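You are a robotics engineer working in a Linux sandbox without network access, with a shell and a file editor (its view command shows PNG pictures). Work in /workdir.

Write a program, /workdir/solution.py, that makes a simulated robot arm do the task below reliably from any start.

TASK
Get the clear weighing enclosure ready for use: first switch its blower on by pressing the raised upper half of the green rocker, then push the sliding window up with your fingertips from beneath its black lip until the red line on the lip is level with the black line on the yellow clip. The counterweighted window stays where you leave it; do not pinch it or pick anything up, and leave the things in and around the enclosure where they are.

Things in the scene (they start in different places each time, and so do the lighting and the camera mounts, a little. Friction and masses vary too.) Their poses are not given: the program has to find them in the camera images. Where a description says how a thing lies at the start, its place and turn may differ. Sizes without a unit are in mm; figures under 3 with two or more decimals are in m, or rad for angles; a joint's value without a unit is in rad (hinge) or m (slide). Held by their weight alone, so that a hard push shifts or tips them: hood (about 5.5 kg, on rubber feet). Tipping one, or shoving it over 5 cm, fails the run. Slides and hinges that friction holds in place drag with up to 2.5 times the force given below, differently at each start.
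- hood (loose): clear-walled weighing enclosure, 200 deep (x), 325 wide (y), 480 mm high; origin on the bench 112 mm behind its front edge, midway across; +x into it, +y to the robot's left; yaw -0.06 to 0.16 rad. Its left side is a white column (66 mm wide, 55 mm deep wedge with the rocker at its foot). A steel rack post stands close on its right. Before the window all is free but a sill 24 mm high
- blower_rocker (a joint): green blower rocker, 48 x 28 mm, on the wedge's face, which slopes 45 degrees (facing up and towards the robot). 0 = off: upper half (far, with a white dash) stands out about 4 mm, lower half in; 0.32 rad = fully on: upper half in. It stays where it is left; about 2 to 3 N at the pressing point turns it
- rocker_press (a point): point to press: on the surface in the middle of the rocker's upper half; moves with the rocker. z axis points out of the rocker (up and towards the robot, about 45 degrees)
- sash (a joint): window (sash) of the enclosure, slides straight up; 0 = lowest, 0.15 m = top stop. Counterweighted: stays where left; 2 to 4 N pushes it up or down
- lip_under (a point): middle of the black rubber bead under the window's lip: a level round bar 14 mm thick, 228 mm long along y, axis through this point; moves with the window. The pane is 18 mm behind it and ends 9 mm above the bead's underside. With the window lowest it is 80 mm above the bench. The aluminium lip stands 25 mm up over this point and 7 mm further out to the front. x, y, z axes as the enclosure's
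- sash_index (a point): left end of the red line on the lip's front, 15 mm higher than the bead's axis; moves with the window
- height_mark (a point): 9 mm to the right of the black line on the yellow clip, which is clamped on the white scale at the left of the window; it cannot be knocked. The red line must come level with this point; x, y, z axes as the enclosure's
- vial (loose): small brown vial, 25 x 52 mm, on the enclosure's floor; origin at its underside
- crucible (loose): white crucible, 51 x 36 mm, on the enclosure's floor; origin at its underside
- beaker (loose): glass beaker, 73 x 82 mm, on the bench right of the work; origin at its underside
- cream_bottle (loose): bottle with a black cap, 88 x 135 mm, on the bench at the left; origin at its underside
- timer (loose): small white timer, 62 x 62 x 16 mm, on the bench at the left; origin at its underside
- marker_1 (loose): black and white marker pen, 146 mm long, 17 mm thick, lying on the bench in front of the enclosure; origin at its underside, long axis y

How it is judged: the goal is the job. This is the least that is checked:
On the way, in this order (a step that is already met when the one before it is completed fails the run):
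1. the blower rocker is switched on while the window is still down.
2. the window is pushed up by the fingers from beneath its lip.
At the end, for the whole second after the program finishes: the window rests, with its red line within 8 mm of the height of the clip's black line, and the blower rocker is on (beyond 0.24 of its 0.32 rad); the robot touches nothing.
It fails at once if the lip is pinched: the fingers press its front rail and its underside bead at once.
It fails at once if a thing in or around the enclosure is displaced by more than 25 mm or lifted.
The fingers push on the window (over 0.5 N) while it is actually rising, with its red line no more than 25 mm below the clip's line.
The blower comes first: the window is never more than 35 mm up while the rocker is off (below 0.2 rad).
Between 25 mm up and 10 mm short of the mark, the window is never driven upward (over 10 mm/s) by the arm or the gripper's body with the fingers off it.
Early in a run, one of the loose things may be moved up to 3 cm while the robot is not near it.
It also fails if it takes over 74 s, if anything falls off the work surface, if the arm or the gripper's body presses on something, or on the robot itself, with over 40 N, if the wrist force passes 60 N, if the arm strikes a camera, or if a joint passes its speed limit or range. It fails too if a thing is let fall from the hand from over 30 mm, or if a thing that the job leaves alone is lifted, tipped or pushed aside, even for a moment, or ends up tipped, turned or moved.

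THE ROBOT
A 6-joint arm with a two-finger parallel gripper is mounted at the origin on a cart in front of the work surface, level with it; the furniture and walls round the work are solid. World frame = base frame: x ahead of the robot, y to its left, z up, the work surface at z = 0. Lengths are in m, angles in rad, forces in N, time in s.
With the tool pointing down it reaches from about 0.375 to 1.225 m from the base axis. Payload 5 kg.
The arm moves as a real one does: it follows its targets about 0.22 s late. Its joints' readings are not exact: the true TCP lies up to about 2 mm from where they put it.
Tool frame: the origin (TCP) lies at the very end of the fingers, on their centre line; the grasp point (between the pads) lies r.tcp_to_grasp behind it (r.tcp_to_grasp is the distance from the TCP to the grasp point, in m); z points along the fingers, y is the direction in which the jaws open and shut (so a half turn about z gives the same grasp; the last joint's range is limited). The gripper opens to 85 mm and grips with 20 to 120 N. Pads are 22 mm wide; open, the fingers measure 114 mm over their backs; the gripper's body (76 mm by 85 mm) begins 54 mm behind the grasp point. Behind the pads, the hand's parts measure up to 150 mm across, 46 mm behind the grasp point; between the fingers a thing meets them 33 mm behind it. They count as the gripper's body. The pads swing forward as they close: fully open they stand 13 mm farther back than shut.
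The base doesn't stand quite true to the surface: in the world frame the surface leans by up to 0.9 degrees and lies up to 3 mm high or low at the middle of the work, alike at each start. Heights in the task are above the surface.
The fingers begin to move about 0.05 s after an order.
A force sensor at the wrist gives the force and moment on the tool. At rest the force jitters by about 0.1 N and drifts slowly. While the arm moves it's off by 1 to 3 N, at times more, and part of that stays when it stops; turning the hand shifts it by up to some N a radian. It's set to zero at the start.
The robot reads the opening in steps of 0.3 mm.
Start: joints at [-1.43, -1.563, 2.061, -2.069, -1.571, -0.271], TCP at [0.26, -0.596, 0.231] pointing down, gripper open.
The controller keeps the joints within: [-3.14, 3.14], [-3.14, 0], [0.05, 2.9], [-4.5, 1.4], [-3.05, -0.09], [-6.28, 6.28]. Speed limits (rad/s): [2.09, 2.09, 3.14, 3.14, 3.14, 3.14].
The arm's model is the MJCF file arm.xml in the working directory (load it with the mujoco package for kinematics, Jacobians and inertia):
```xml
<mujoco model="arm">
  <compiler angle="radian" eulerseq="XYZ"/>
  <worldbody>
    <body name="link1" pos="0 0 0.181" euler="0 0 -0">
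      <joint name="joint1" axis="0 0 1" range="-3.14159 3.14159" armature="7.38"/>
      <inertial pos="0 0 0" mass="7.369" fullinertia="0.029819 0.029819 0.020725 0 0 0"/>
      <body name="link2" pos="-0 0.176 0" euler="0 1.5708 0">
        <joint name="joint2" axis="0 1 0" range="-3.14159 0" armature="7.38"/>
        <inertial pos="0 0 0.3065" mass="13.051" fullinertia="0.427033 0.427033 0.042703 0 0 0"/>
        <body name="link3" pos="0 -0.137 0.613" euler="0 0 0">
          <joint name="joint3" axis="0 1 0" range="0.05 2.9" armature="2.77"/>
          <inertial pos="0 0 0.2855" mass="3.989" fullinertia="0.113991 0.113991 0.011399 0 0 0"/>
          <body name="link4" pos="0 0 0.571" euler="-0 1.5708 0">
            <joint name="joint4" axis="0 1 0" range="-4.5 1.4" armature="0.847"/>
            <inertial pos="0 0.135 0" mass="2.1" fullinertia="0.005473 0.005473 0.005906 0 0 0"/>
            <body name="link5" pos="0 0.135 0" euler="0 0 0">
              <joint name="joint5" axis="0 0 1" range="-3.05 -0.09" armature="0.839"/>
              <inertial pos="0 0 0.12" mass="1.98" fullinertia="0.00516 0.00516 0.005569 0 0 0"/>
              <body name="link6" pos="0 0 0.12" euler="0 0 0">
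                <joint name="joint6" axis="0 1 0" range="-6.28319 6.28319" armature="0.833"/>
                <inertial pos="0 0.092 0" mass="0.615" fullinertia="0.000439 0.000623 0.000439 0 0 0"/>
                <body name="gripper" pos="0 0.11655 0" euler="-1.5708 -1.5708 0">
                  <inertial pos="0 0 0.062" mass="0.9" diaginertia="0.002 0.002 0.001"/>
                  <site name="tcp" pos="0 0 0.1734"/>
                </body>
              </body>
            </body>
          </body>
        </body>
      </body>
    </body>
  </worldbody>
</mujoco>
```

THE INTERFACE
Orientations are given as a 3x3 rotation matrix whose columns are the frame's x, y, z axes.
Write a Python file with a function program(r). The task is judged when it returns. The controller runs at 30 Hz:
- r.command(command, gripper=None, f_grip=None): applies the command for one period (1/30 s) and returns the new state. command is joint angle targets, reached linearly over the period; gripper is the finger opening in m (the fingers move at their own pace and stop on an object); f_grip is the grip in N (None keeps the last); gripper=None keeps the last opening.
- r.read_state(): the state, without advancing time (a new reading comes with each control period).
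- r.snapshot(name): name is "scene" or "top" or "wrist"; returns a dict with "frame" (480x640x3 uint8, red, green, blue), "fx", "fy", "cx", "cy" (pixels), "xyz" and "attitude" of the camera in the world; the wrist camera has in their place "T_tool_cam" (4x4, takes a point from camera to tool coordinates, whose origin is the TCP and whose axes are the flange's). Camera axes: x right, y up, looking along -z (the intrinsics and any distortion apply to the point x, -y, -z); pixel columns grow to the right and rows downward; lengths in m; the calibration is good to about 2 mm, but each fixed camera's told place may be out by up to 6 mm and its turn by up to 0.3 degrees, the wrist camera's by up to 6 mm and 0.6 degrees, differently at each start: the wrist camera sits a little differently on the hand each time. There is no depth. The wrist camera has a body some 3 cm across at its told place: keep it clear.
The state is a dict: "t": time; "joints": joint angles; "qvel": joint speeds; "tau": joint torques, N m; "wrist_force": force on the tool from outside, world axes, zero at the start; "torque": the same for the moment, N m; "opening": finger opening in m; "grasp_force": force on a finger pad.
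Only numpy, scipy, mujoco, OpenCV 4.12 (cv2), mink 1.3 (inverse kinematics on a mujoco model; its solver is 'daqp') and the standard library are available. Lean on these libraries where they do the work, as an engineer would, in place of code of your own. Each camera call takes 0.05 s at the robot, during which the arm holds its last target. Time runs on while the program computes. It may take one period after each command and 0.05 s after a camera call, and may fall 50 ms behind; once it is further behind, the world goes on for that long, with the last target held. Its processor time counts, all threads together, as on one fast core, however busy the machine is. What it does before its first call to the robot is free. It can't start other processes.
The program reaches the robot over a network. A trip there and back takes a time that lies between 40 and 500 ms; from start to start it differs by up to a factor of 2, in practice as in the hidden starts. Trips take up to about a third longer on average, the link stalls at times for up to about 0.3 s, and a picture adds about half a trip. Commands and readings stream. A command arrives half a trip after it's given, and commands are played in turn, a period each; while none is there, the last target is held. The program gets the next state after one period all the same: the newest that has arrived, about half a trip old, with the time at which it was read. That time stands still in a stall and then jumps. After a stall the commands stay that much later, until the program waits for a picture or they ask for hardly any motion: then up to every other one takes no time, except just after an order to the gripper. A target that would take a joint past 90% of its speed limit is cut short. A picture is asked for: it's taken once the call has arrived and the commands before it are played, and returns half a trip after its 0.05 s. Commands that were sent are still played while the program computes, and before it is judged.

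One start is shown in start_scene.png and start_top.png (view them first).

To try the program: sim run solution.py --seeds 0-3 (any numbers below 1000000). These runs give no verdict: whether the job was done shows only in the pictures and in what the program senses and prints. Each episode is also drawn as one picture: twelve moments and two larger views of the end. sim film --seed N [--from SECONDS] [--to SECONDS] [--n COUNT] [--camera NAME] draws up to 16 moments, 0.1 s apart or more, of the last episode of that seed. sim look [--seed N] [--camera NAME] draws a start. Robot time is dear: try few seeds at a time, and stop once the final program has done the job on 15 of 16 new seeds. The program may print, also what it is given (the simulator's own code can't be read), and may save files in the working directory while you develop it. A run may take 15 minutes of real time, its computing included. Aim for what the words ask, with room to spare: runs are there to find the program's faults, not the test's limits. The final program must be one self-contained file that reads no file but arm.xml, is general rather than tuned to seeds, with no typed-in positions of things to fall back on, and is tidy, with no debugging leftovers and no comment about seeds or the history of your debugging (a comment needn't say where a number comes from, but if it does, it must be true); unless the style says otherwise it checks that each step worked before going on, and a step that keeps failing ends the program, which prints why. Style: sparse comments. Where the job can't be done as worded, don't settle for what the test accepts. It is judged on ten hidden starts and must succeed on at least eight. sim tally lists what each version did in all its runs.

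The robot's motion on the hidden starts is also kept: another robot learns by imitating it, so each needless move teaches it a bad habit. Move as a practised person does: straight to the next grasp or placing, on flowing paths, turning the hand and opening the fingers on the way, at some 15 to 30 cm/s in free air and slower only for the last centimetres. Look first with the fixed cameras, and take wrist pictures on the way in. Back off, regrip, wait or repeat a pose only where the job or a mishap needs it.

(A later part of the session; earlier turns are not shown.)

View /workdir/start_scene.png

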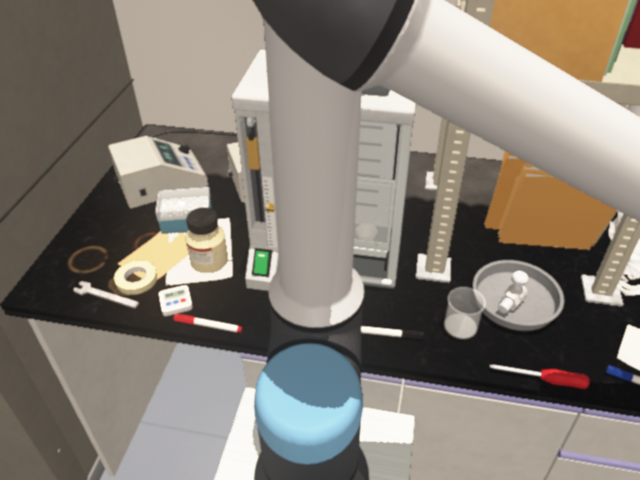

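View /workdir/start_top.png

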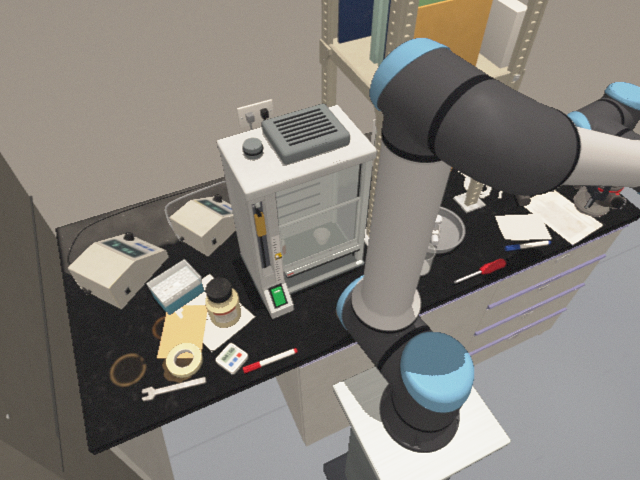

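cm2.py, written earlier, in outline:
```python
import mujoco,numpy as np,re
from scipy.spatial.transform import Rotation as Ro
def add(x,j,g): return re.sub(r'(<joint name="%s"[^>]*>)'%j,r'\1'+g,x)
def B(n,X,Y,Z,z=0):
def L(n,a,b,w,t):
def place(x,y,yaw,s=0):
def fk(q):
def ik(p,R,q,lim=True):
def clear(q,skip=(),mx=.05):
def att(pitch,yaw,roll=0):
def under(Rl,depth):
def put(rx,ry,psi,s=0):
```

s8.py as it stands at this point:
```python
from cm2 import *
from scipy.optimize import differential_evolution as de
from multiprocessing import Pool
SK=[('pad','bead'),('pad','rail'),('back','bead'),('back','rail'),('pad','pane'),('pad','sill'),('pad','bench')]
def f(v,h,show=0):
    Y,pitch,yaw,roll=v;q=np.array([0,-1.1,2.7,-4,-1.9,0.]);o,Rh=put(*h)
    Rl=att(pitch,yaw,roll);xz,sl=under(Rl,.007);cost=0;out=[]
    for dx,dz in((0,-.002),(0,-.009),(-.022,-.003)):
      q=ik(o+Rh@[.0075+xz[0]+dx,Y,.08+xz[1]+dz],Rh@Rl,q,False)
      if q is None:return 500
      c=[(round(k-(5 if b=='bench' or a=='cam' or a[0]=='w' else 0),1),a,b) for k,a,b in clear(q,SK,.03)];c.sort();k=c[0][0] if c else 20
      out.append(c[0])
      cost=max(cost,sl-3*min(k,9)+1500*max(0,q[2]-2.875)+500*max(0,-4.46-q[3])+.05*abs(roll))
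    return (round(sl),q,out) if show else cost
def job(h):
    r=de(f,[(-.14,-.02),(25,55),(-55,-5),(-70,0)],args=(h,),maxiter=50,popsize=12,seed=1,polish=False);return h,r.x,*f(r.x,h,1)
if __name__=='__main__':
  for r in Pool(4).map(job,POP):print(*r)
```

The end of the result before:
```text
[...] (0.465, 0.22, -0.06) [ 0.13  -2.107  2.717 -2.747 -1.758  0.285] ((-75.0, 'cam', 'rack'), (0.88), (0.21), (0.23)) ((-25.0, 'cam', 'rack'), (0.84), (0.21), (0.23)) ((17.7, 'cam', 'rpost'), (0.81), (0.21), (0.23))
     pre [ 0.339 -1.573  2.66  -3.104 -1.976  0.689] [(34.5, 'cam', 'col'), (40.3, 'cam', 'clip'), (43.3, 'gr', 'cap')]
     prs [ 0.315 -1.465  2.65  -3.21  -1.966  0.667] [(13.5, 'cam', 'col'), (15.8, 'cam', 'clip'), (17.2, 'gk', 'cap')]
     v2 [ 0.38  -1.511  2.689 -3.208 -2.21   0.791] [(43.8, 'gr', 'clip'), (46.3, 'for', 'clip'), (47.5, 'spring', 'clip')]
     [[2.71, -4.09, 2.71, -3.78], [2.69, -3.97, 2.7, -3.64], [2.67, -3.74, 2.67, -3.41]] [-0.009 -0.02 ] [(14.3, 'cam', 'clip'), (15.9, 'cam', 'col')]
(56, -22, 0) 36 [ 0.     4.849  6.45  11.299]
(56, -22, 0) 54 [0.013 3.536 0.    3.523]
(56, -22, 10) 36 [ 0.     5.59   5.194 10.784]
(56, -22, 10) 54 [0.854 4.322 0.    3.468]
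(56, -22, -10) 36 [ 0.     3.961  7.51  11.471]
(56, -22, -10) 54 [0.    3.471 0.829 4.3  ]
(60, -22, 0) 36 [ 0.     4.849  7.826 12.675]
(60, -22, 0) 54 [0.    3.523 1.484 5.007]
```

```bash
cd /workdir; cat > solution.py <<'E'
"""Switch the enclosure's blower on, then push its window up to the clip's mark."""
import cv2
import mink
import mujoco
import numpy as np
from scipy.interpolate import CubicSpline
from scipy.ndimage import map_coordinates
from scipy.optimize import least_squares
from scipy.spatial.transform import Rotation, Slerp

cv2.setNumThreads(1)
DT = 1 / 30
MM = 1e-3

# Enclosure frame: origin on the bench below the middle of the red line, x inward, y left.
ROCKER = np.array([-26.0, 48.2, 69.0]) * MM
DASH_OFF = np.array([-17.1, 48.2, 82.0]) * MM
DASH_ON = np.array([-13.3, 48.2, 78.8]) * MM
ROCKER_OUT = np.array([-1.0, 0.0, 1.0]) / np.sqrt(2)
RED_Z = 95 * MM
CLIP_Y = 25.5 * MM
RAIL_EDGE_X, RAIL_EDGE_Z = 1.0 * MM, 84 * MM
BEAD_X, BEAD_Z, BEAD_RADIUS = 7.5 * MM, 80 * MM, 7 * MM

# Shut fingers in the tool frame.
TIP_CORNERS = np.array([[x, y, 0] for x in (-11, 11) for y in (-8, 8)]) * MM
PAD_SIDE, PAD_INNER, PAD_OUTER, PAD_END = 11 * MM, 1.55 * MM, 6.8 * MM, -0.5 * MM

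# Hand attitudes are (pitch down, yaw, roll) in degrees. The lip is too near the base for a
# square approach, so the hand comes from the left, the more obliquely the nearer it is.
LOOK_ATTITUDE = (56, -12, 0)
PRESS_ATTITUDE = (55, -23, -10)
LIFT_STANCES = [(-0.045, (33, -30, -10)), (-0.060, (34, -36, -12)),
                (-0.050, (36, -36, -50)), (-0.060, (36, -41, -60))]

PRESS_FORCE = 11.0
BUMP_FORCE = 25.0
LEVEL_TOLERANCE = 4 * MM
TRIES = 3


class Failure(Exception):
    pass


def pose(position, rotation):
    T = np.eye(4)
    T[:3, :3], T[:3, 3] = rotation, position
    return T


def place(T, points):
    return np.asarray(points) @ T[:3, :3].T + T[:3, 3]


def hand(position, attitude):
    pitch, yaw, roll = attitude
    level = np.array([[0, 0, 1], [0, -1, 0], [1, 0, 0]])
    turn = Rotation.from_euler("ZYX", [yaw, pitch, roll], degrees=True)
    return pose(position, turn.as_matrix() @ level)


class Arm:
    def __init__(self, robot):
        self.robot = robot
        self.model = mujoco.MjModel.from_xml_path("arm.xml")
        self.config = mink.Configuration(self.model)
        self.task = mink.FrameTask("tcp", "site", position_cost=1.0, orientation_cost=0.3)
        self.state = robot.read_state()
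        self.target = np.array(self.state["joints"])

    def tool(self, q):
        self.config.update(q)
        return self.config.get_transform_frame_to_world("tcp", "site").as_matrix()

    def solve(self, T, q):
        """Joint angles near q for the tool pose T, or None if out of reach."""
        self.config.update(q)
        self.task.set_target(mink.SE3.from_matrix(T))
        for _ in range(40):
            if np.linalg.norm(self.task.compute_error(self.config)) < 5e-5:
                return self.config.q
            step = mink.solve_ik(self.config, [self.task], 1.0, "daqp", 1e-7, limits=[])
            self.config.integrate_inplace(step * min(1.0, 0.4 / abs(step).max()), 1.0)
        return None

    def within_range(self, q, margin):
        low, high = self.model.jnt_range.T
        return q is not None and np.all(q > low + margin) and np.all(q < high - margin)

    def reach(self, T, q):
        q = self.solve(T, q)
        if not self.within_range(q, 0.008):
            raise Failure(f"cannot reach {T[:3, 3].round(3)}")
        return q

    def send(self, q):
        self.target = q
        self.state = self.robot.command(q, gripper=0.0, f_grip=40)

    def play(self, path):
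        for q in path:
            self.send(q)
            if np.linalg.norm(self.state["wrist_force"]) > BUMP_FORCE:
                return False
        return True

    def run(self, times, knots, blend):
        """Follow timed joint knots, with the corners and both ends rounded over `blend` s."""
        n = max(3, round(blend / DT))
        t = np.arange(-n, times[-1] / DT + n + 1) * DT
        window = np.hanning(n + 2)[1:-1]
        path = np.column_stack([np.convolve(np.interp(t, times, joint), window / window.sum(), "valid")
                                for joint in np.transpose(knots)])[1:]
        start = len(self.trail) if False else 0
        for i, q in enumerate(path):
            self.send(q)
            if np.linalg.norm(self.state["wrist_force"]) > BUMP_FORCE:
                for q in path[max(0, i - 40):i][::-1]:
                    self.send(q)
                raise Failure("the hand met something unexpected")

    def sweep(self, poses, speed, guess):
        """Swing through the tool poses on a joint spline."""
        knots = [self.target] + [self.reach(T, guess) for T in poses]
        s = np.r_[0, np.cumsum(np.linalg.norm(np.diff(knots, axis=0), axis=1))]
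        knots = CubicSpline(s, knots, bc_type="natural")(np.linspace(0, s[-1], 50))
        tips = [self.tool(q)[:3, 3] for q in knots]
        steps = np.maximum(np.linalg.norm(np.diff(tips, axis=0), axis=1) / speed,
                           abs(np.diff(knots, axis=0)).max(axis=1) / 1.2)
        self.run(np.r_[0, np.cumsum(steps)], knots, 0.7)

    def glide(self, legs, blend=0.35):
        """Move along straight legs, given as (tool pose, speed), without stopping between."""
        times, knots, A = [0.0], [self.target], self.tool(self.target)
        for B, speed in legs:
            length = np.linalg.norm(B[:3, 3] - A[:3, 3])
            turn = Slerp([0, 1], Rotation.from_matrix([A[:3, :3], B[:3, :3]]))
            n = int(length / 0.015) + 1
            for s in np.arange(1, n + 1) / n:
                T = pose(A[:3, 3] + s * (B[:3, 3] - A[:3, 3]), turn(s).as_matrix())
                q = self.reach(T, knots[-1])
                times.append(times[-1] + max(length / n / speed, abs(q - knots[-1]).max() / 1.1, 1e-3))
                knots.append(q)
            A = B
        self.run(np.array(times), knots, blend)

    def picture(self):
        for _ in range(7):
            self.send(self.target)
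        shot = self.robot.snapshot("wrist")
        self.send(self.target)
        return shot, self.tool(self.state["joints"])


class Camera:
    def __init__(self, shot, T):
        self.T = T
        self.focal = np.array([shot["fx"], -shot["fy"]])
        self.centre = np.array([shot["cx"], shot["cy"]])

    def project(self, points):
        p = (np.asarray(points) - self.T[:3, 3]) @ self.T[:3, :3]
        return self.centre + self.focal * p[..., :2] / -p[..., 2:]

    def hit(self, pixel, axis, level):
        """Where the pixel's ray meets the plane on which coordinate `axis` equals `level`."""
        ray = self.T[:3, :3] @ np.r_[(pixel - self.centre) / self.focal, -1]
        return self.T[:3, 3] + ray * (level - self.T[axis, 3]) / ray[axis]


def blobs(mask, min_area):
    """Pixel lists (column, row) of the mask's components, largest first."""
    _, labels, stats, _ = cv2.connectedComponentsWithStats(mask.astype(np.uint8))
    found = []
    for i in 1 + np.argsort(-stats[1:, 4]):
        x, y, w, h, area = stats[i]
        if area >= min_area:
            found.append(np.argwhere(labels[y:y + h, x:x + w] == i)[:, ::-1] + (x, y))
    return found


def hull_mask(pixels, shape, shrink=3):
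    mask = cv2.fillConvexPoly(np.zeros(shape[:2], np.uint8), cv2.convexHull(pixels.astype(np.int32)), 1)
    return cv2.erode(mask, np.ones((shrink, shrink), np.uint8)) > 0


def nearest(candidates, pixel, radius):
    gaps = [np.linalg.norm(c.mean(axis=0) - pixel) for c in candidates]
    return candidates[np.argmin(gaps)] if gaps and min(gaps) < radius else None


def green_mask(hsv):
    return cv2.inRange(hsv, (50, 100, 45), (82, 255, 255))


def sample(image, pixels):
    return map_coordinates(image, [pixels[..., 1], pixels[..., 0]], order=1, mode="nearest")


def find_rocker(robot):
    """Rough place of the rocker from a fixed camera: the green patch of the rocker's size."""
    for name in ("top", "scene", "top"):
        shot = robot.snapshot(name)
        camera = Camera(shot, pose(shot["xyz"], shot["attitude"]))
        for patch in blobs(green_mask(cv2.cvtColor(shot["frame"], cv2.COLOR_RGB2HSV)), 60):
            point = camera.hit(patch.mean(axis=0), 2, ROCKER[2])
            area = len(patch) * (np.linalg.norm(point - camera.T[:3, 3]) / shot["fx"]) ** 2
            if 0.4 < area / (0.048 * 0.028) < 1.6 and np.linalg.norm(point[:2]) < 0.9:
                return point
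    raise Failure("the green rocker is not in the fixed cameras' view")


def find_dash(frame, hsv, expected):
    rocker = nearest(blobs(green_mask(hsv), 500), expected, 120)
    if rocker is None:
        return None
    inside = hull_mask(rocker, frame.shape, 5)
    whiteness = frame[..., 0] * inside
    split = (np.median(whiteness[inside]) + np.percentile(whiteness[inside], 98.5)) / 2
    dash = blobs(whiteness > split, 20)
    if not dash or len(dash[0]) > 0.15 * len(rocker):
        return None
    return dash[0].mean(axis=0)


def find_red_line(frame, expected, radius):
    red, green, blue = cv2.split(frame.astype(np.float32))
    line = nearest(blobs((red > 1.7 * np.maximum(green, blue)) & (red > 50), 12), expected, radius)
    return None if line is None else line.mean(axis=0)


def find_clip_line(hsv, camera):
    yellow = cv2.inRange(hsv, (20, 140, 60), (34, 255, 255))
    parts = []
    for part in blobs(yellow, 25):
        _, y, z = camera.hit(part.mean(axis=0), 0, 0.0)
        if abs(y - CLIP_Y) < 0.016 and RED_Z < z < RED_Z + 0.18:
            parts.append(part)
    if not parts:
        return None
    clip = np.vstack(parts)
    if clip.min() < 2 or np.any(clip.max(axis=0) > np.array(hsv.shape[1::-1]) - 3):
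        return None
    dark = hsv[..., 2] < 0.5 * np.median(hsv[clip[:, 1], clip[:, 0], 2])
    line = blobs(dark & (yellow == 0) & hull_mask(clip, hsv.shape), 12)
    return line[0].mean(axis=0) if line else None


def find_rail_edge(light, camera, red_pixel):
    """Two pixels on the line where the lip's bright rail meets its black bead."""
    red = camera.hit(red_pixel, 0, 0.0)
    near, far = np.meshgrid(np.arange(-3, 3.1, 0.25) * MM, np.arange(-30, 30.1, 0.5) * MM)
    s = np.linspace(0.05, 1, 24)
    x = RAIL_EDGE_X + near.reshape(-1, 1) * (1 - s) + far.reshape(-1, 1) * s
    lines = np.stack(np.broadcast_arrays(x, red[1] - 0.19 * s, red[2] - RED_Z + RAIL_EDGE_Z), axis=-1)
    pixels = camera.project(lines)
    down = camera.project(lines[0, 0] - (0, 0, MM)) - pixels[0, 0]
    down *= 1.5 / np.linalg.norm(down)
    seen = np.all((pixels > 2) & (pixels < np.array(light.shape[::-1]) - 3), axis=-1)
    contrast = np.clip(sample(light, pixels - down) - sample(light, pixels + down), -1.5, 1.5) * seen
    best = np.argmax(contrast.sum(axis=1))
    if np.count_nonzero(contrast[best] > 0.25) < 8:
        return None
    return pixels[best, seen[best]][[0, -1]]


def find_pads(light, camera):
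    """Tool points on the shut pads and their pixels, by shifting the camera to fit their edges."""
    edges = [((PAD_SIDE, side * y, z), (0, side * bright, 0))
             for side in (-1, 1) for y, bright in ((PAD_INNER, 1), (PAD_OUTER, -1))
             for z in np.linspace(-30, -4, 6) * MM]
    edges += [((PAD_SIDE, y, PAD_END), (0, 0, -2)) for y in np.array([-6, -5, -4, -3, 3, 4, 5, 6]) * MM]
    points, brighter = map(np.array, zip(*edges))
    shift = np.zeros(3)
    for step, n, width in ((1.0, 7, 0.8), (0.25, 4, 0.4)):
        grid = shift + np.mgrid[-n:n + 1, -n:n + 1, -n:n + 1].reshape(3, -1).T * step * MM
        moved = points - grid[:, None]
        contrast = (sample(light, camera.project(moved + brighter * width * MM))
                    - sample(light, camera.project(moved - brighter * width * MM)))
        contrast[:, -8:] = abs(contrast[:, -8:])
        score = np.minimum(contrast, 1.5).mean(axis=1)
        shift = grid[np.argmax(score)]
    if score.max() < 0.3:
        return None
    corners = np.array([[PAD_SIDE, y, z] for y in (-PAD_OUTER, PAD_OUTER) for z in (PAD_END, -0.03)])
    return corners, camera.project(corners - shift)


class Enclosure:
    """Fits the enclosure's pose and the wrist camera's mounting to all wrist pictures so far."""

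    # Enclosure position and turn, camera shift and turn, window's first opening, clip line's height.
    SPREAD = np.array([0.015, 0.015, 0.002, 0.008, 0.008, 0.15, 0.003, 0.003, 0.003,
                       0.005, 0.005, 0.005, 0.003, 0.1])

    def __init__(self, rocker):
        self.prior = np.r_[(rocker - ROCKER)[:2], np.zeros(11), RED_Z + 0.075]
        self.x = self.prior.copy()
        self.views = []
        self.pads = None

    @property
    def frame(self):
        return pose(self.x[:3], Rotation.from_rotvec(self.x[3:6]).as_matrix())

    @property
    def opening(self):
        return self.x[12]

    @property
    def mark(self):
        return self.x[13]

    def mount(self, shot):
        error = pose(self.x[6:9], Rotation.from_rotvec(self.x[9:12]).as_matrix())
        return np.array(shot["T_tool_cam"]) @ error

    def camera(self, shot, tool):
        return Camera(shot, np.linalg.inv(self.frame) @ tool @ self.mount(shot))

    def residuals(self, x):
        self.x = x
        out = [(x - self.prior) / self.SPREAD]
        if self.pads:
            shot, corners, pixels = self.pads
            out.append((Camera(shot, self.mount(shot)).project(corners) - pixels).ravel() / 1.5)
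        for shot, tool, seen in self.views:
            camera = self.camera(shot, tool)
            model = {"dash": DASH_OFF, "red": (0, 0, RED_Z + self.opening), "clip": (0, CLIP_Y, self.mark)}
            for name, spread in (("dash", 1.0), ("red", 1.0), ("clip", 2.0)):
                if seen.get(name) is not None:
                    out.append((camera.project(model[name]) - seen[name]) / spread)
            if seen.get("rail") is not None:
                a, b = camera.project([(RAIL_EDGE_X, y, RAIL_EDGE_Z + self.opening) for y in (0, -0.1)])
                normal = np.array([a[1] - b[1], b[0] - a[0]]) / np.linalg.norm(b - a)
                out.append((seen["rail"] - a) @ normal / 1.5)
        return np.concatenate(out)

    def fit(self):
        result = least_squares(self.residuals, self.x, x_scale=self.SPREAD, method="lm", ftol=1e-3)
        self.x = result.x
        return abs(result.fun).max()

    def survey(self, shot, tool):
        """First picture, with the rocker off: finds every feature."""
        frame, hsv, light = channels(shot)
        pads = find_pads(light, Camera(shot, np.array(shot["T_tool_cam"])))
        self.pads = pads and (shot, *pads)
        seen = {"dash": find_dash(frame, hsv, self.camera(shot, tool).project(ROCKER))}
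        if seen["dash"] is None:
            return False
        self.views = [(shot, tool, seen)]
        self.fit()
        return self.add_window(shot, tool, seen, 35) and seen["clip"] is not None

    def refine(self, shot, tool):
        """A closer picture with the window still down."""
        seen = {}
        self.views.append((shot, tool, seen))
        return self.add_window(shot, tool, seen, 30)

    def add_window(self, shot, tool, seen, radius):
        frame, hsv, light = channels(shot)
        camera = self.camera(shot, tool)
        seen["red"] = find_red_line(frame, camera.project((0, 0, RED_Z + self.opening)), radius)
        if seen["red"] is None:
            return False
        seen["rail"] = find_rail_edge(light, camera, seen["red"])
        seen["clip"] = find_clip_line(hsv, camera)
        return self.fit() < 6 and seen["rail"] is not None

    def rocker_turn(self, shot, tool):
        """How far the white dash has moved, from 0 (off) to 1 (on); None if it is not seen."""
        frame, hsv, _ = channels(shot)
        off, on = self.camera(shot, tool).project([DASH_OFF, DASH_ON])
        dash = find_dash(frame, hsv, off)
        return None if dash is None else (dash - off) @ (on - off) / np.sum((on - off) ** 2)

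    def shortfall(self, shot, tool):
        """How far the red line is below the clip's line; None if it is not seen."""
        frame, hsv, _ = channels(shot)
        camera = self.camera(shot, tool)
        red = find_red_line(frame, camera.project((0, 0, self.mark)), 120)
        if red is None:
            return None
        clip = find_clip_line(hsv, camera)
        mark = self.mark if clip is None else camera.hit(clip, 0, 0.0)[2]
        return mark - camera.hit(red, 0, 0.0)[2]


def channels(shot):
    frame = np.ascontiguousarray(shot["frame"])
    grey = cv2.cvtColor(frame, cv2.COLOR_RGB2GRAY).astype(np.float32)
    return frame, cv2.cvtColor(frame, cv2.COLOR_RGB2HSV), np.log(cv2.GaussianBlur(grey, (0, 0), 0.7) + 15)


class Stance:
    """The hand's poses for pushing the window, in the enclosure frame."""

    def __init__(self, y, attitude):
        self.y, self.attitude = y, np.array(attitude)
        R = hand(np.zeros(3), attitude)[:3, :3]
        along = R[:, 2] * (1, 0, 1) / np.hypot(R[0, 2], R[2, 2])
        up = np.array([-along[2], 0, along[0]])
        corners = TIP_CORNERS @ R.T
        top = corners[np.argmax(corners @ up)] * (1, 0, 1)
        # The pads' top edge touches the bead 8 mm from their end.
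        self.touch = np.array([BEAD_X, y, BEAD_Z]) - BEAD_RADIUS * up + 8 * MM * along - top

    def under(self, opening):
        return hand(self.touch + (0, 0, opening), self.attitude)

    def before(self, opening):
        return hand(self.touch + (-0.026, 0, opening - 0.003), self.attitude + (3, -7, 0))

    def viewpoint(self, opening):
        return hand((-0.055, -0.010, 0.105 + opening), self.attitude + (10, -8, 0))


def choose_stance(arm, hood):
    for stance in (Stance(*s) for s in LIFT_STANCES):
        poses = stance.viewpoint(0), stance.before(0), stance.under(-0.009)
        if all(arm.within_range(arm.solve(hood.frame @ T, arm.target), (0, 0, 0.028, 0.05, 0, 0))
               for T in poses):
            return stance
    return stance


def approach(arm, robot):
    """Swing round in front of the enclosure and locate it with the wrist camera."""
    rocker = find_rocker(robot)
    hood = Enclosure(rocker)
    look = hood.frame @ hand((-0.095, 0, 0.205), LOOK_ATTITUDE)
    corner = hand((look[0, 3] - 0.025, look[1, 3] - 0.40, 0.21), (66, -55, 0))
    arm.sweep([corner, look], 0.30, np.array([-0.5, -2.2, 2.7, -2.6, -1.57, 0.0]))
    for attempt in range(TRIES):
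        if attempt:
            hood = Enclosure(rocker)
            arm.glide([(pose(look[:3, 3] + (0, 0.015 * attempt, -0.015 * attempt), look[:3, :3]), 0.1)])
        if hood.survey(*arm.picture()):
            return hood
    raise Failure("the wrist camera cannot make out the rocker, the lip and the clip")


def press_pose(hood, height):
    """The leading fingertip corner `height` above the rocker's dash."""
    corners = place(hand(np.zeros(3), PRESS_ATTITUDE), TIP_CORNERS)
    leading = corners[np.argmin(corners @ (ROCKER_OUT - (0, 0, 0.2)))]
    return hood.frame @ hand(DASH_OFF + (0, 0.003, 0) + height * ROCKER_OUT - leading, PRESS_ATTITUDE)


def press(arm, hood):
    """Push until the rocker meets its stop; returns whether the stop was felt."""
    arm.glide([(press_pose(hood, 0.025), 0.20), (press_pose(hood, 0.005), 0.06)])
    out = hood.frame[:3, :3] @ ROCKER_OUT
    surface = press_pose(hood, 0)[:3, 3]
    height = 0.005
    for k in range(400):
        actual = (arm.tool(arm.state["joints"])[:3, 3] - surface) @ out
        if k == 20:
            rest = arm.state["wrist_force"]
        if k >= 20:
            force = (arm.state["wrist_force"] - rest) @ out
            if force > PRESS_FORCE:
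                return True
            if height < -0.011:
                return False
            height = min(height, max(height - 0.005 * DT, actual - 0.0015))
        arm.send(arm.reach(press_pose(hood, height), arm.target))
    return False


def switch_on(arm, hood, stance):
    for _ in range(TRIES):
        felt = press(arm, hood)
        arm.glide([(press_pose(hood, 0.025), 0.12), (hood.frame @ stance.viewpoint(0), 0.18)])
        shot, tool = arm.picture()
        located = hood.refine(shot, tool)
        turn = hood.rocker_turn(shot, tool)
        print("felt", felt, "located", located, "turn", turn)
        if felt and located:
            return
    raise Failure("the blower rocker does not switch on")


def raise_window(arm, hood, stance):
    opening, goal = hood.opening, hood.mark - RED_Z
    aim = goal
    for _ in range(TRIES):
        legs = [(stance.before(opening), 0.14), (stance.under(opening - 0.008), 0.06),
                (stance.under(min(opening + 0.004, aim)), 0.04),
                (stance.under(max(aim - 0.012, min(opening + 0.004, aim))), 0.12), (stance.under(aim), 0.04)]
        arm.glide([(hood.frame @ T, speed) for T, speed in legs], 0.3)
        legs = [(stance.under(aim - 0.005), 0.05), (stance.before(aim - 0.003), 0.12), (stance.viewpoint(aim), 0.16)]
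        arm.glide([(hood.frame @ T, speed) for T, speed in legs], 0.3)
        short = hood.shortfall(*arm.picture())
        if short is None:
            raise Failure("the red line is not near the clip after the push")
        if abs(short) <= LEVEL_TOLERANCE:
            return short
        if short < 0:
            raise Failure(f"the window went {-short / MM:.1f} mm past the mark")
        opening, aim = goal - short, aim + short
    raise Failure(f"the window stays {short / MM:.1f} mm below the mark")


def program(r):
    arm = Arm(r)
    try:
        hood = approach(arm, r)
        stance = choose_stance(arm, hood)
        switch_on(arm, hood, stance)
        short = raise_window(arm, hood, stance)
        print(f"Done: blower on, red line {-short / MM:+.1f} mm from the mark.")
    except Failure as why:
        print(f"Stopped: {why}.")
E
python - <<'E'
s=open('/workdir/solution.py').read()
a=s.index("    def play(self");b=s.index("    def run(self")
s=s[:a]+s[b:]
s=s.replace("        start = len(self.trail) if False else 0\n","")
open('/workdir/solution.py','w').write(s)
E
cat > mock.py <<'E'
import solution as S,numpy as np,cm2,sys,time
from cm2 import *
class R:
    def __init__(s):s.q=Q0.copy();s.log=[];s.ph='t'
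    def read_state(s):return dict(joints=s.q,wrist_force=np.zeros(3),t=len(s.log)/30,qvel=np.zeros(6))
    def command(s,q,**k):s.q=np.array(q);s.log.append((s.ph,s.q));return s.read_state()
    def snapshot(s,n):return None
for h in POP:
    o,Rh=put(*h);r=R();arm=S.Arm(r);t0=time.process_time()
    S.find_rocker=lambda _:np.array([h[0]-.006,h[1],.069])
    def sv(self,*a):self.x[:6]=np.r_[o,0,0,h[2]];self.x[13]=.225;return True
    S.Enclosure.survey=sv;S.Enclosure.refine=lambda *a:True;S.Enclosure.rocker_turn=lambda *a:1;S.Enclosure.shortfall=lambda *a:0
    def pr(arm,hood):
        r.ph='p';arm.glide([(S.press_pose(hood,.025),.2),(S.press_pose(hood,-.005),.06)]);return True
    S.press=pr;S.print=lambda *a:0
    try:
        hood=S.approach(arm,r);st=S.choose_stance(arm,hood);S.switch_on(arm,hood,st);r.ph='l';S.raise_window(arm,hood,st)
    except S.Failure as e:print('FAIL',e)
    Q=np.array([q for p,q in r.log]);print(h,st.attitude,'T %.1f cpu %.2f'%(len(Q)/30,time.process_time()-t0),'q2 %.2f q3 %.3f q4 %.3f'%(Q[:,1].min(),Q[:,2].max(),Q[:,3].min()),'v',abs(np.diff(Q,axis=0)).max(0)*30)
    res={};s=0
    for p,q in r.log:
        if p=='l':
            P=(fk(q)[0]-o)@Rh
            if P[0]>st.touch[0]-.003:s=max(s,P[2]-st.touch[2]);put(*h,s)
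        for k,a,b in clear(q,(),.06):
            if a in('pad','back') and (b=='rock' or b in('bead','rail') and p=='l' and P[0]>st.touch[0]-.003):continue
            res[p,a,b]=min(k,res.get((p,a,b),99))
    for p in 'tpl':print('    ',p,sorted((v,)+k[1:] for k,v in res.items() if k[0]==p)[:5])
E
python mock.py
cat > vt.py <<'E'
import solution as S,pickle,numpy as np,time
from cm2 import fk
np.set_printoptions(precision=2,suppress=True)
f,o=pickle.load(open('d/ex.pkl','rb'))
class R:
    def snapshot(s,n):return f[n]
p=S.find_rocker(R());print(p*1e3);h=S.Enclosure(p);T=lambda i:S.pose(*fk(o[i][1]['joints']))
t=time.process_time();print(h.survey(o[0][0],T(0)),h.x*1e3,time.process_time()-t,h.views[0][2],h.pads[2],h.residuals(h.x))
for i in(1,6,7,4):
    t=time.process_time();print(h.refine(o[i][0],T(i)),h.x*1e3,time.process_time()-t,h.rocker_turn(o[i][0],T(i)),h.residuals(h.x)[14:])
E
python vt.py
```

```text
(0.397, 0.181, 0.0) [ 34 -36 -12] T 11.0 cpu 0.03 q2 -2.51 q3 2.860 q4 -4.306 v [1.034 1.1   0.584 1.1   1.045 1.089]
     t [(33.8, 'w1', 'sh'), (41.1, 'fa1', 'sh'), (41.8, 'w2a', 'ua0'), (45.9, 'cam', 'rpost'), (45.9, 'w2a', 'ua1')]
     p [(10.0, 'pad', 'wedge'), (14.1, 'gk', 'cap'), (14.6, 'cam', 'col'), (14.6, 'gr', 'cap'), (14.7, 'back', 'wedge')]
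     l [(6.1, 'pad', 'bead'), (7.7, 'gr', 'clip'), (7.8, 'back', 'bead'), (8.2, 'gr', 'rail'), (8.6, 'for', 'rail')]
(0.403, 0.18, 0.1) [ 34 -36 -12] T 11.0 cpu 0.02 q2 -2.48 q3 2.869 q4 -4.430 v [1.009 1.1   0.586 1.1   1.091 1.015]
     t [(37.1, 'w1', 'sh'), (44.1, 'w2a', 'ua0'), (44.3, 'fa1', 'sh'), (48.5, 'w2a', 'ua1'), (60.0, 'back', 'bead')]
     p [(10.0, 'pad', 'wedge'), (14.1, 'gk', 'cap'), (14.6, 'cam', 'col'), (14.6, 'gr', 'cap'), (14.7, 'back', 'wedge')]
     l [(6.6, 'pad', 'bead'), (7.7, 'gr', 'clip'), (8.1, 'gr', 'rail'), (8.2, 'back', 'bead'), (8.5, 'for', 'rail')]
(0.395, 0.18, 0.16) [ 36 -41 -60] T 11.0 cpu 0.02 q2 -2.52 q3 2.870 q4 -4.309 v [1.037 1.089 0.586 1.1   1.08  1.079]
     t [(32.9, 'w1', 'sh'), (40.2, 'fa1', 'sh'), (41.3, 'w2a', 'ua0'), (45.3, 'w2a', 'ua1'), (60.0, 'back', 'bead')]
     p [(2.7, 'w2a', 'ua0'), (10.0, 'pad', 'wedge'), (14.1, 'gk', 'cap'), (14.6, 'cam', 'col'), (14.6, 'gr', 'cap')]
     l [(6.0, 'back', 'bead'), (6.7, 'pad', 'bead'), (8.8, 'gk', 'rock'), (9.0, 'gr', 'rock'), (9.2, 'fol', 'rail')]
(0.372, 0.239, -0.06) [ 33 -30 -10] T 11.2 cpu 0.02 q2 -2.70 q3 2.852 q4 -4.079 v [1.2   1.088 0.507 1.1   0.908 0.977]
     t [(13.4, 'w1', 'sh'), (21.3, 'fa1', 'sh'), (27.8, 'w2a', 'ua0'), (30.2, 'w2a', 'ua1'), (35.4, 'cam', 'rpost')]
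     p [(10.0, 'pad', 'wedge'), (14.1, 'gk', 'cap'), (14.6, 'cam', 'col'), (14.6, 'gr', 'cap'), (14.7, 'back', 'wedge')]
     l [(5.6, 'pad', 'bead'), (7.7, 'back', 'bead'), (9.2, 'gr', 'clip'), (9.8, 'for', 'rail'), (10.2, 'for', 'bead')]
(0.38, 0.222, 0.1) [ 34 -36 -12] T 11.1 cpu 0.02 q2 -2.62 q3 2.852 q4 -4.284 v [1.2   1.099 0.523 1.1   1.042 1.089]
     t [(18.6, 'w1', 'sh'), (26.3, 'fa1', 'sh'), (30.6, 'w2a', 'ua0'), (33.7, 'w2a', 'ua1'), (47.9, 'w1', 'ua0')]
     p [(10.0, 'pad', 'wedge'), (14.1, 'gk', 'cap'), (14.6, 'cam', 'col'), (14.6, 'gr', 'cap'), (14.7, 'back', 'wedge')]
     l [(6.1, 'pad', 'bead'), (7.8, 'back', 'bead'), (7.8, 'gr', 'clip'), (8.2, 'gr', 'rail'), (8.6, 'for', 'rail')]
(0.43, 0.15, 0.16) [ 36 -36 -50] T 10.7 cpu 0.02 q2 -2.46 q3 2.865 q4 -4.401 v [0.818 1.083 0.633 1.1   0.971 1.09 ]
     t [(46.3, 'w1', 'sh'), (51.7, 'w2a', 'ua0'), (53.2, 'fa1', 'sh'), (56.3, 'w2a', 'ua1'), (60.0, 'back', 'bead')]
     p [(9.2, 'w2a', 'ua0'), (10.0, 'pad', 'wedge'), (14.1, 'gk', 'cap'), (14.6, 'cam', 'col'), (14.6, 'gr', 'cap')]
     l [(6.9, 'pad', 'bead'), (7.0, 'back', 'bead'), (8.0, 'gr', 'rock'), (10.2, 'fol', 'rail'), (10.7, 'w2a', 'ua0')]
(0.43, 0.15, -0.06) [ 33 -30 -10] T 10.8 cpu 0.02 q2 -2.46 q3 2.849 q4 -4.420 v [0.818 1.1   0.633 1.1   0.916 0.756]
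     t [(32.5, 'cam', 'rpost'), (44.5, 'cam', 'pane'), (45.8, 'cam', 'roof'), (46.3, 'w1', 'sh'), (51.2, 'pad', 'rpost')]
     p [(10.0, 'pad', 'wedge'), (14.1, 'gk', 'cap'), (14.6, 'cam', 'col'), (14.6, 'gr', 'cap'), (14.7, 'back', 'wedge')]
     l [(6.5, 'pad', 'bead'), (8.5, 'back', 'bead'), (9.2, 'gr', 'clip'), (9.7, 'for', 'rail'), (10.2, 'for', 'bead')]
(0.425, 0.272, -0.06) [ 33 -30 -10] T 10.9 cpu 0.02 q2 -2.44 q3 2.788 q4 -3.895 v [1.114 0.867 0.457 1.1   0.897 0.937]
     t [(51.8, 'w1', 'sh'), (52.0, 'cam', 'rpost'), (57.2, 'w2a', 'ua0'), (58.5, 'fa1', 'sh'), (60.0, 'back', 'bead')]
     p [(10.0, 'pad', 'wedge'), (14.1, 'gk', 'cap'), (14.6, 'cam', 'col'), (14.6, 'gr', 'cap'), (14.7, 'back', 'wedge')]
     l [(5.8, 'pad', 'bead'), (7.9, 'back', 'bead'), (9.3, 'gr', 'clip'), (9.8, 'for', 'rail'), (10.2, 'for', 'bead')]
(0.425, 0.272, 0.1) [ 33 -30 -10] T 10.9 cpu 0.02 q2 -2.44 q3 2.788 q4 -4.139 v [1.114 0.828 0.457 1.1   0.918 0.811]
     t [(51.8, 'w1', 'sh'), (57.2, 'w2a', 'ua0'), (58.5, 'fa1', 'sh'), (60.0, 'back', 'bead'), (60.0, 'back', 'bench')]
     p [(10.0, 'pad', 'wedge'), (14.1, 'gk', 'cap'), (14.6, 'cam', 'col'), (14.6, 'gr', 'cap'), (14.7, 'back', 'wedge')]
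     l [(6.4, 'pad', 'bead'), (8.4, 'back', 'bead'), (9.3, 'gr', 'clip'), (9.8, 'for', 'rail'), (10.2, 'for', 'bead')]
(0.42, 0.21, 0.05) [ 33 -30 -10] T 10.8 cpu 0.02 q2 -2.40 q3 2.817 q4 -4.333 v [1.027 1.043 0.53  1.1   0.918 0.774]
     t [(45.9, 'w1', 'sh'), (50.2, 'w2a', 'ua0'), (52.7, 'fa1', 'sh'), (55.1, 'w2a', 'ua1'), (60.0, 'back', 'bead')]
     p [(10.0, 'pad', 'wedge'), (14.1, 'gk', 'cap'), (14.6, 'cam', 'col'), (14.6, 'gr', 'cap'), (14.7, 'back', 'wedge')]
     l [(6.5, 'pad', 'bead'), (8.5, 'back', 'bead'), (9.2, 'gr', 'clip'), (9.7, 'for', 'rail'), (10.2, 'for', 'bead')]
(0.485, 0.16, 0.16) [ 33 -30 -10] T 10.5 cpu 0.02 q2 -2.18 q3 2.800 q4 -4.403 v [0.721 0.953 0.548 1.1   0.78  0.598]
     t [(40.9, 'cam', 'post'), (40.9, 'cam', 'rack'), (60.0, 'back', 'bead'), (60.0, 'back', 'beaker'), (60.0, 'back', 'bench')]
     p [(10.0, 'pad', 'wedge'), (14.1, 'gk', 'cap'), (14.6, 'cam', 'col'), (14.6, 'gr', 'cap'), (14.7, 'back', 'wedge')]
     l [(6.7, 'pad', 'bead'), (8.8, 'back', 'bead'), (9.3, 'gr', 'clip'), (9.8, 'for', 'rail'), (10.2, 'for', 'bead')]
(0.47, 0.15, 0) [ 33 -30 -10] T 10.5 cpu 0.02 q2 -2.26 q3 2.798 q4 -4.357 v [0.731 1.067 0.584 1.1   0.876 0.741]
     t [(51.4, 'cam', 'rpost'), (54.0, 'cam', 'post'), (54.0, 'cam', 'rack'), (56.2, 'cam', 'roof'), (60.0, 'back', 'bead')]
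     p [(10.0, 'pad', 'wedge'), (14.1, 'gk', 'cap'), (14.6, 'cam', 'col'), (14.6, 'gr', 'cap'), (14.7, 'back', 'wedge')]
     l [(6.8, 'pad', 'bead'), (8.8, 'back', 'bead'), (9.3, 'gr', 'clip'), (9.8, 'for', 'rail'), (10.2, 'for', 'bead')]
(0.465, 0.22, -0.06) [ 33 -30 -10] T 10.7 cpu 0.02 q2 -2.21 q3 2.738 q4 -4.071 v [0.869 0.921 0.493 1.1   0.917 0.823]
     t [(43.0, 'cam', 'rpost'), (54.2, 'cam', 'roof'), (55.0, 'cam', 'pane'), (60.0, 'back', 'bead'), (60.0, 'back', 'beaker')]
     p [(10.0, 'pad', 'wedge'), (14.1, 'gk', 'cap'), (14.6, 'cam', 'col'), (14.6, 'gr', 'cap'), (14.7, 'back', 'wedge')]
     l [(6.3, 'pad', 'bead'), (8.4, 'back', 'bead'), (9.3, 'gr', 'clip'), (9.8, 'for', 'rail'), (10.2, 'for', 'bead')]
[456.6  199.99  69.  ]
False [484.69 159.56   0.36   0.13   0.08  73.08  -1.2    2.74  -2.93   0.57   0.19  -0.05   0.36 170.  ] 0.061345415999999986 {'dash': array([259.08, 228.31]), 'red': array([322.55, 195.79]), 'rail': array([[335.39, 199.08],
       [577.86, 182.51]]), 'clip': None} [[360.16 301.  ]
 [369.26 346.44]
 [397.68 301.01]
 [415.23 346.46]] [ 0.14  0.52  0.18  0.02  0.01  0.49 -0.4   0.91 -0.98  0.11  0.04 -0.01  0.12  0.    0.16  0.15  0.11 -0.2  -0.08  0.15 -0.25 -0.2   0.38 -0.05 -0.35 -0.02 -0.09 -0.06]
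True [483.37 158.52   1.59   0.28  -0.82  71.49  -1.28   2.59  -4.3   -0.58  -1.88   0.25   1.48 174.18] 0.02661187999999992 0.13634939377028515 [-0.05 -0.06  0.05 -0.09 -0.08 -0.06 -0.01 -0.09  0.41  0.38  0.4  -0.35  0.05 -0.23 -0.63 -0.25 -0.02 -0.   -0.6   0.05]
True [483.94 157.26   0.69  -0.61   0.77  68.61  -1.69   2.56  -4.54  -0.2   -6.35  -2.49   0.54 173.72] 0.028520279000000093 0.10797752110641774 [-0.41 -0.04 -0.05 -0.04 -0.44 -0.13 -0.09 -0.17  0.7  -0.03  0.56 -0.21 -0.05 -0.34 -0.82 -0.19  0.39  0.07 -0.57  0.09  0.51  0.51  0.08 -0.05 -0.82  0.26]
True [484.21 157.23   0.55  -0.89   0.01  69.76  -1.76   2.38  -4.65   0.77  -6.78  -1.26   0.45 173.74] 0.028233429000000143 0.02347696436028947 [-0.42 -0.04 -0.05 -0.06 -0.43 -0.09 -0.06 -0.15  0.69 -0.08  0.53 -0.2  -0.05 -0.36 -0.93 -0.17  0.44  0.01 -0.56  0.07  0.41  0.75  0.02  0.08 -0.66  0.39  0.17  0.18 -0.06 -0.23 -1.04  0.04]
True [483.92 156.97   0.68  -1.53  -0.09  70.16  -1.74   2.46  -4.72  -0.1   -7.5   -0.63   0.57 173.83] 0.03257889700000005 0.07993020706865332 [-0.67 -0.1  -0.33 -0.08 -0.68 -0.15 -0.34 -0.16  0.61 -0.    0.52 -0.2  -0.04 -0.36 -0.55 -0.14  0.75  0.03 -0.64  0.01 -0.08  0.71 -0.21  0.14 -0.77  0.27 -0.01  0.1  -0.14 -0.22 -1.08  0.04  1.26
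  0.31 -0.59  0.48]
```

```bash
cd /workdir; python - <<'E'
s=open('solution.py').read()
s=s.replace('''    line = blobs(dark & (yellow == 0) & hull_mask(clip, hsv.shape), 12)
    return line[0].mean(axis=0) if line else None''','''    inside = hull_mask(clip, hsv.shape, 1)
    around = cv2.dilate(inside.astype(np.uint8), np.ones((7, 7), np.uint8)) > 0
    marks = blobs(dark & (yellow == 0) & around, 20)
    overlap = [np.count_nonzero(inside[m[:, 1], m[:, 0]]) for m in marks]
    return marks[np.argmax(overlap)].mean(axis=0) if marks and max(overlap) > 5 else None''')
s=s.replace("(look[0, 3] - 0.025, look[1, 3] - 0.40, 0.21)","(look[0, 3] - 0.015, min(look[1, 3] - 0.40, -0.27), 0.20)")
open('solution.py','w').write(s)
E
python vt.py; python mock.py | grep -v '     [pl]' | cut -c1-150
cat > tail.py <<'E'

import pickle as _pk, time as _tm
_program = program
class _Rec:
    def __init__(s, r): s.r = r; s.log = []; s.shots = []
    def read_state(s): return s.r.read_state()
    def command(s, q, **k):
        st = s.r.command(q, **k); s.log.append((np.array(q), st)); return st
    def snapshot(s, n):
        c = s.r.snapshot(n); s.shots.append((n, c, len(s.log))); return c
_fit = Enclosure.fit
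_H = []
def _f(self):
    v = _fit(self); _H.append(self.x.copy()); print('fit', round(v, 1), (self.x * 1e3).round(1).tolist(), [k for k, a in self.views[-1][2].items() if a is None], self.pads is not None); return v
Enclosure.fit = _f
def program(r):
    R = _Rec(r)
    try: _program(R)
    finally:
        tag = 'd/r_%d.pkl' % (_tm.time() * 1e3 % 1e9); print(tag); _pk.dump((R.log, R.shots, _H), open(tag, 'wb'))
E
cat > dev.sh <<'E'
cat solution.py tail.py > dev.py; [ -n "$2" ] && echo "$2" >> dev.py; sim run dev.py --seeds $1
E
python - <<'E'
import pickle,cv2,numpy as np
f,o=pickle.load(open('/workdir/d/ex.pkl','rb'))
cv2.imwrite('/workdir/a.png',cv2.resize(o[0][0]['frame'][105:225,220:380],None,fx=6,fy=6,interpolation=cv2.INTER_NEAREST)[...,::-1])
E
```

View /workdir/a.png

```text
[456.6  199.99  69.  ]
True [484.81 159.47   0.3    7.57   1.17  76.96  -1.57   2.67  -2.9    1.05  -2.26   0.79   0.14 173.54] 0.06817427399999998 {'dash': array([259.08, 228.31]), 'red': array([322.55, 195.79]), 'rail': array([[335.39, 199.08],
       [577.86, 182.51]]), 'clip': array([282.16, 143.36])} [[360.16 301.  ]
 [369.26 346.44]
 [397.68 301.01]
 [415.23 346.46]] [ 0.15  0.51  0.15  0.95  0.15  0.51 -0.52  0.89 -0.97  0.21 -0.45  0.16  0.05  0.04  0.1   0.17  0.17 -0.22 -0.16  0.18 -0.22 -0.22  0.82 -0.19  0.24 -0.08 -1.54  0.25 -0.09 -0.1 ]
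True [483.81 158.65   1.35   7.47  -0.29  76.2   -1.61   2.52  -4.06   0.27  -3.9    0.75   1.   174.04] 0.02738825900000008 0.10170401737304242 [-0.08 -0.    0.11 -0.12 -0.17  0.   -0.02 -0.13  0.8   0.22  0.79 -0.31 -1.37  0.01  0.02 -0.1  -0.45 -0.18 -0.09  0.07 -0.39 -0.11]
True [484.15 157.66   0.78   4.54  -0.96  73.68  -1.72   2.36  -4.76   0.63  -6.18  -1.26   0.25 173.64] 0.027949310000000116 0.22943396145208855 [-0.31 -0.08  0.05 -0.08 -0.3  -0.13  0.07 -0.16  0.91  0.03  0.87 -0.14 -1.37  0.08 -0.08 -0.11 -0.43 -0.15 -0.07  0.14 -0.38  0.01  0.59  0.57 -0.47  0.29 -0.95 -0.  ]
True [484.47 157.56   0.72   3.72  -2.87  74.26  -1.76   2.19  -4.88   1.51  -6.5   -0.57   0.16 173.7 ] 0.030364207999999948 0.1400854627302333 [-0.32 -0.08  0.05 -0.09 -0.29 -0.11  0.1  -0.16  0.91  0.02  0.85 -0.1  -1.41  0.11 -0.09 -0.1  -0.49 -0.16 -0.03  0.12 -0.35  0.05  0.47  0.73 -0.41  0.4  -0.83  0.2   0.3   0.25 -0.5  -0.   -1.02
 -0.11]
True [484.15 157.22   0.9    2.44  -2.91  73.84  -1.75   2.29  -4.93   0.65  -7.27  -0.33   0.3  173.8 ] 0.03451150699999994 0.2421079758203902 [-0.56 -0.13 -0.2  -0.1  -0.53 -0.17 -0.15 -0.17  0.83  0.12  0.84 -0.09 -1.49  0.15 -0.1  -0.14 -0.06 -0.16  0.2   0.13 -0.41 -0.01 -0.05  0.72 -0.59  0.44 -0.92  0.16  0.13  0.18 -0.55 -0.01 -1.06
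 -0.04  1.22  0.35 -0.61  0.17]
(0.397, 0.181, 0.0) [ 34 -36 -12] T 11.0 cpu 0.02 q2 -2.49 q3 2.860 q4 -4.306 v [0.996 1.1   0.611 1.1   1.045 1.089]
     t [(33.1, 'w1', 'sh'), (39.9, 'cam', 'rpost'), (40.0, 'w2a', 'ua0'), (40.4, 'fa1', 'sh'), (44.6, 'w2a', 'ua1')]
(0.403, 0.18, 0.1) [ 34 -36 -12] T 11.0 cpu 0.02 q2 -2.47 q3 2.869 q4 -4.430 v [0.973 1.1   0.611 1.1   1.091 1.015]
     t [(36.8, 'w1', 'sh'), (42.8, 'w2a', 'ua0'), (43.9, 'fa1', 'sh'), (47.5, 'w2a', 'ua1'), (60.0, 'back', 'bead')]
(0.395, 0.18, 0.16) [ 36 -41 -60] T 11.0 cpu 0.02 q2 -2.51 q3 2.870 q4 -4.309 v [0.999 1.089 0.612 1.1   1.08  1.079]
     t [(32.1, 'w1', 'sh'), (39.4, 'fa1', 'sh'), (39.4, 'w2a', 'ua0'), (43.8, 'w2a', 'ua1'), (60.0, 'back', 'bead')]
(0.372, 0.239, -0.06) [ 33 -30 -10] T 11.1 cpu 0.02 q2 -2.52 q3 2.863 q4 -4.079 v [1.199 1.088 0.592 1.1   0.908 0.977]
     t [(7.9, 'w1', 'sh'), (14.0, 'cam', 'rpost'), (15.9, 'fa1', 'sh'), (17.4, 'w2a', 'ua0'), (21.6, 'w2a', 'ua1')]
(0.38, 0.222, 0.1) [ 34 -36 -12] T 11.1 cpu 0.02 q2 -2.49 q3 2.852 q4 -4.284 v [1.159 1.099 0.595 1.1   1.042 1.089]
     t [(15.8, 'w1', 'sh'), (23.6, 'fa1', 'sh'), (24.1, 'w2a', 'ua0'), (28.7, 'w2a', 'ua1'), (44.3, 'w1', 'ua0')]
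(0.43, 0.15, 0.16) [ 36 -36 -50] T 10.7 cpu 0.02 q2 -2.46 q3 2.865 q4 -4.401 v [0.788 1.083 0.646 1.1   0.971 1.09 ]
     t [(46.3, 'w1', 'sh'), (51.7, 'w2a', 'ua0'), (53.2, 'fa1', 'sh'), (56.3, 'w2a', 'ua1'), (60.0, 'back', 'bead')]
(0.43, 0.15, -0.06) [ 33 -30 -10] T 10.8 cpu 0.02 q2 -2.46 q3 2.849 q4 -4.420 v [0.788 1.1   0.646 1.1   0.916 0.756]
     t [(26.6, 'cam', 'rpost'), (38.6, 'cam', 'pane'), (45.4, 'cam', 'roof'), (45.7, 'gr', 'rpost'), (45.8, 'pad', 'rpost')]
(0.425, 0.272, -0.06) [ 33 -30 -10] T 10.9 cpu 0.02 q2 -2.27 q3 2.797 q4 -3.895 v [1.012 0.867 0.574 1.1   0.897 0.937]
     t [(23.6, 'cam', 'rpost'), (36.6, 'cam', 'pane'), (39.9, 'pad', 'rpost'), (41.4, 'back', 'rpost'), (42.3, 'gr', 'rpost')]
(0.425, 0.272, 0.1) [ 33 -30 -10] T 10.9 cpu 0.02 q2 -2.27 q3 2.797 q4 -4.139 v [1.012 0.828 0.574 1.1   0.918 0.811]
     t [(48.6, 'w1', 'sh'), (48.9, 'w2a', 'ua0'), (55.2, 'w2a', 'ua1'), (55.3, 'fa1', 'sh'), (60.0, 'back', 'bead')]
(0.42, 0.21, 0.05) [ 33 -30 -10] T 10.8 cpu 0.02 q2 -2.32 q3 2.817 q4 -4.333 v [0.977 1.043 0.591 1.1   0.918 0.774]
     t [(47.2, 'w1', 'sh'), (49.2, 'w2a', 'ua0'), (54.0, 'fa1', 'sh'), (55.0, 'w2a', 'ua1'), (55.2, 'cam', 'rpost')]
(0.485, 0.16, 0.16) [ 33 -30 -10] T 10.5 cpu 0.02 q2 -2.18 q3 2.800 q4 -4.403 v [0.699 0.953 0.552 1.1   0.78  0.598]
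     t [(33.3, 'cam', 'post'), (33.3, 'cam', 'rack'), (52.0, 'gr', 'post'), (52.0, 'gr', 'rack'), (52.8, 'gk', 'post')]
(0.47, 0.15, 0) [ 33 -30 -10] T 10.6 cpu 0.02 q2 -2.26 q3 2.798 q4 -4.357 v [0.707 1.067 0.588 1.1   0.876 0.741]
     t [(45.0, 'cam', 'rpost'), (46.8, 'cam', 'post'), (46.8, 'cam', 'rack'), (54.1, 'cam', 'roof'), (56.4, 'cam', 'pane')]
(0.465, 0.22, -0.06) [ 33 -30 -10] T 10.8 cpu 0.02 q2 -2.14 q3 2.734 q4 -4.071 v [0.835 0.921 0.547 1.1   0.917 0.823]
     t [(26.6, 'cam', 'rpost'), (39.0, 'cam', 'pane'), (44.4, 'pad', 'rpost'), (44.8, 'gr', 'rpost'), (45.2, 'gk', 'rpost')]
```

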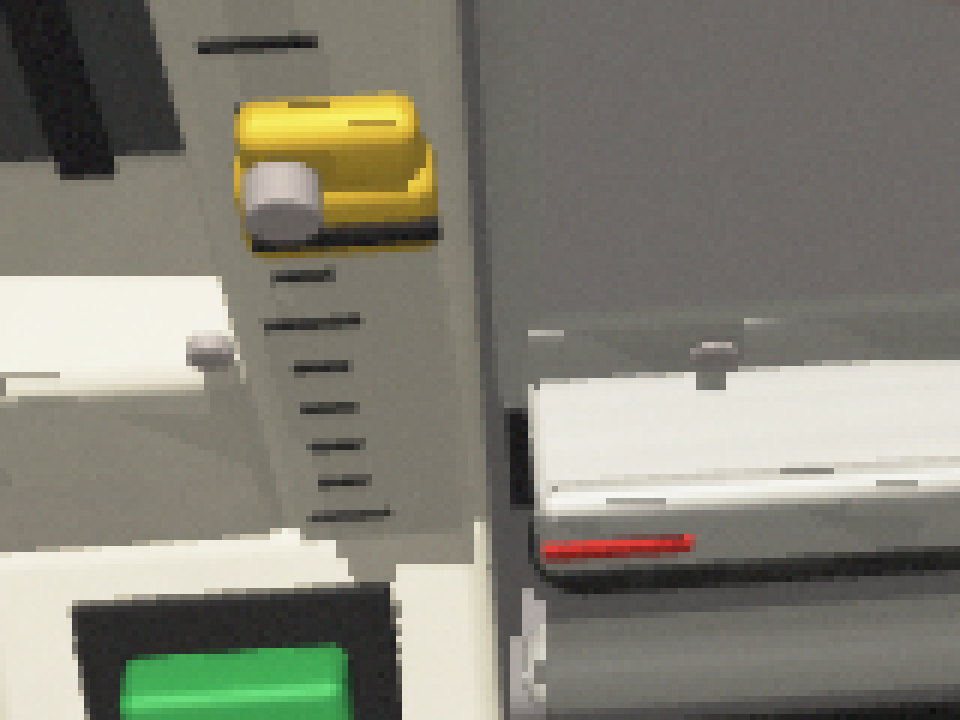

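```bash
cd /workdir; cat > s11.py <<'E'
from s8 import *
import itertools
from scipy.interpolate import CubicSpline,PchipInterpolator
g=np.array([-.5,-2.2,2.7,-2.6,-1.57,0.]);R=[]
def job(a):
    dx,dy,z,pitch,yaw,sp=a;w=[];q2=0
    for h in POP:
        o,Rh=put(*h);o0=np.array([h[0]-.006+.026,h[1]-.048,0]);L=o0+[-.095,0,.205]
        K=[Q0,ik(np.array([L[0]+dx,L[1]+dy,z]),att(pitch,yaw),g,False),ik(L,att(56,-12),g,False)]
        if K[1] is None:return (-99,),0,a
        s=np.r_[0,np.cumsum(np.linalg.norm(np.diff(K,axis=0),axis=1))]
        P=(CubicSpline(s,K,bc_type='natural') if sp else PchipInterpolator(s,K))(np.linspace(0,s[-1],25))
        w.append(min((clear(q,(),.06)+[(60,)])[0] for q in P));q2=min(q2,P[:,1].min())
    return min(w),round(q2,2),a
for r in sorted(Pool(4).map(job,list(itertools.product((-.03,-.015,0),(-.33,-.4),(.18,.21),(66,72,78),(-35,-55),(0,1)))))[::-1][:12]:print(r)
E
python s11.py
```

```text
((43.1, 'w1', 'sh'), np.float64(-2.78), (-0.03, -0.33, 0.21, 66, -55, 0))
((43.1, 'w1', 'sh'), np.float64(-2.79), (-0.03, -0.33, 0.18, 66, -55, 0))
((35.9, 'w1', 'sh'), np.float64(-2.75), (-0.03, -0.33, 0.21, 72, -55, 1))
((35.6, 'cam', 'rpost'), np.float64(-2.66), (-0.03, -0.33, 0.21, 78, -55, 1))
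((33.4, 'cam', 'rpost'), np.float64(-2.72), (-0.03, -0.33, 0.21, 78, -35, 1))
((33.2, 'cam', 'rpost'), np.float64(-2.84), (-0.015, -0.33, 0.21, 66, -35, 0))
((32.7, 'cam', 'rpost'), np.float64(-2.66), (-0.015, -0.33, 0.21, 72, -55, 1))
((32.6, 'cam', 'rpost'), np.float64(-2.68), (-0.015, -0.33, 0.21, 66, -55, 0))
((32.2, 'cam', 'rpost'), np.float64(-2.85), (-0.015, -0.33, 0.18, 66, -35, 0))
((31.6, 'cam', 'rpost'), np.float64(-2.67), (-0.015, -0.33, 0.18, 66, -55, 0))
((31.5, 'w1', 'sh'), np.float64(-2.87), (-0.03, -0.33, 0.21, 72, -35, 1))
((31.1, 'cam', 'rpost'), np.float64(-2.65), (-0.03, -0.33, 0.21, 72, -55, 0))
```

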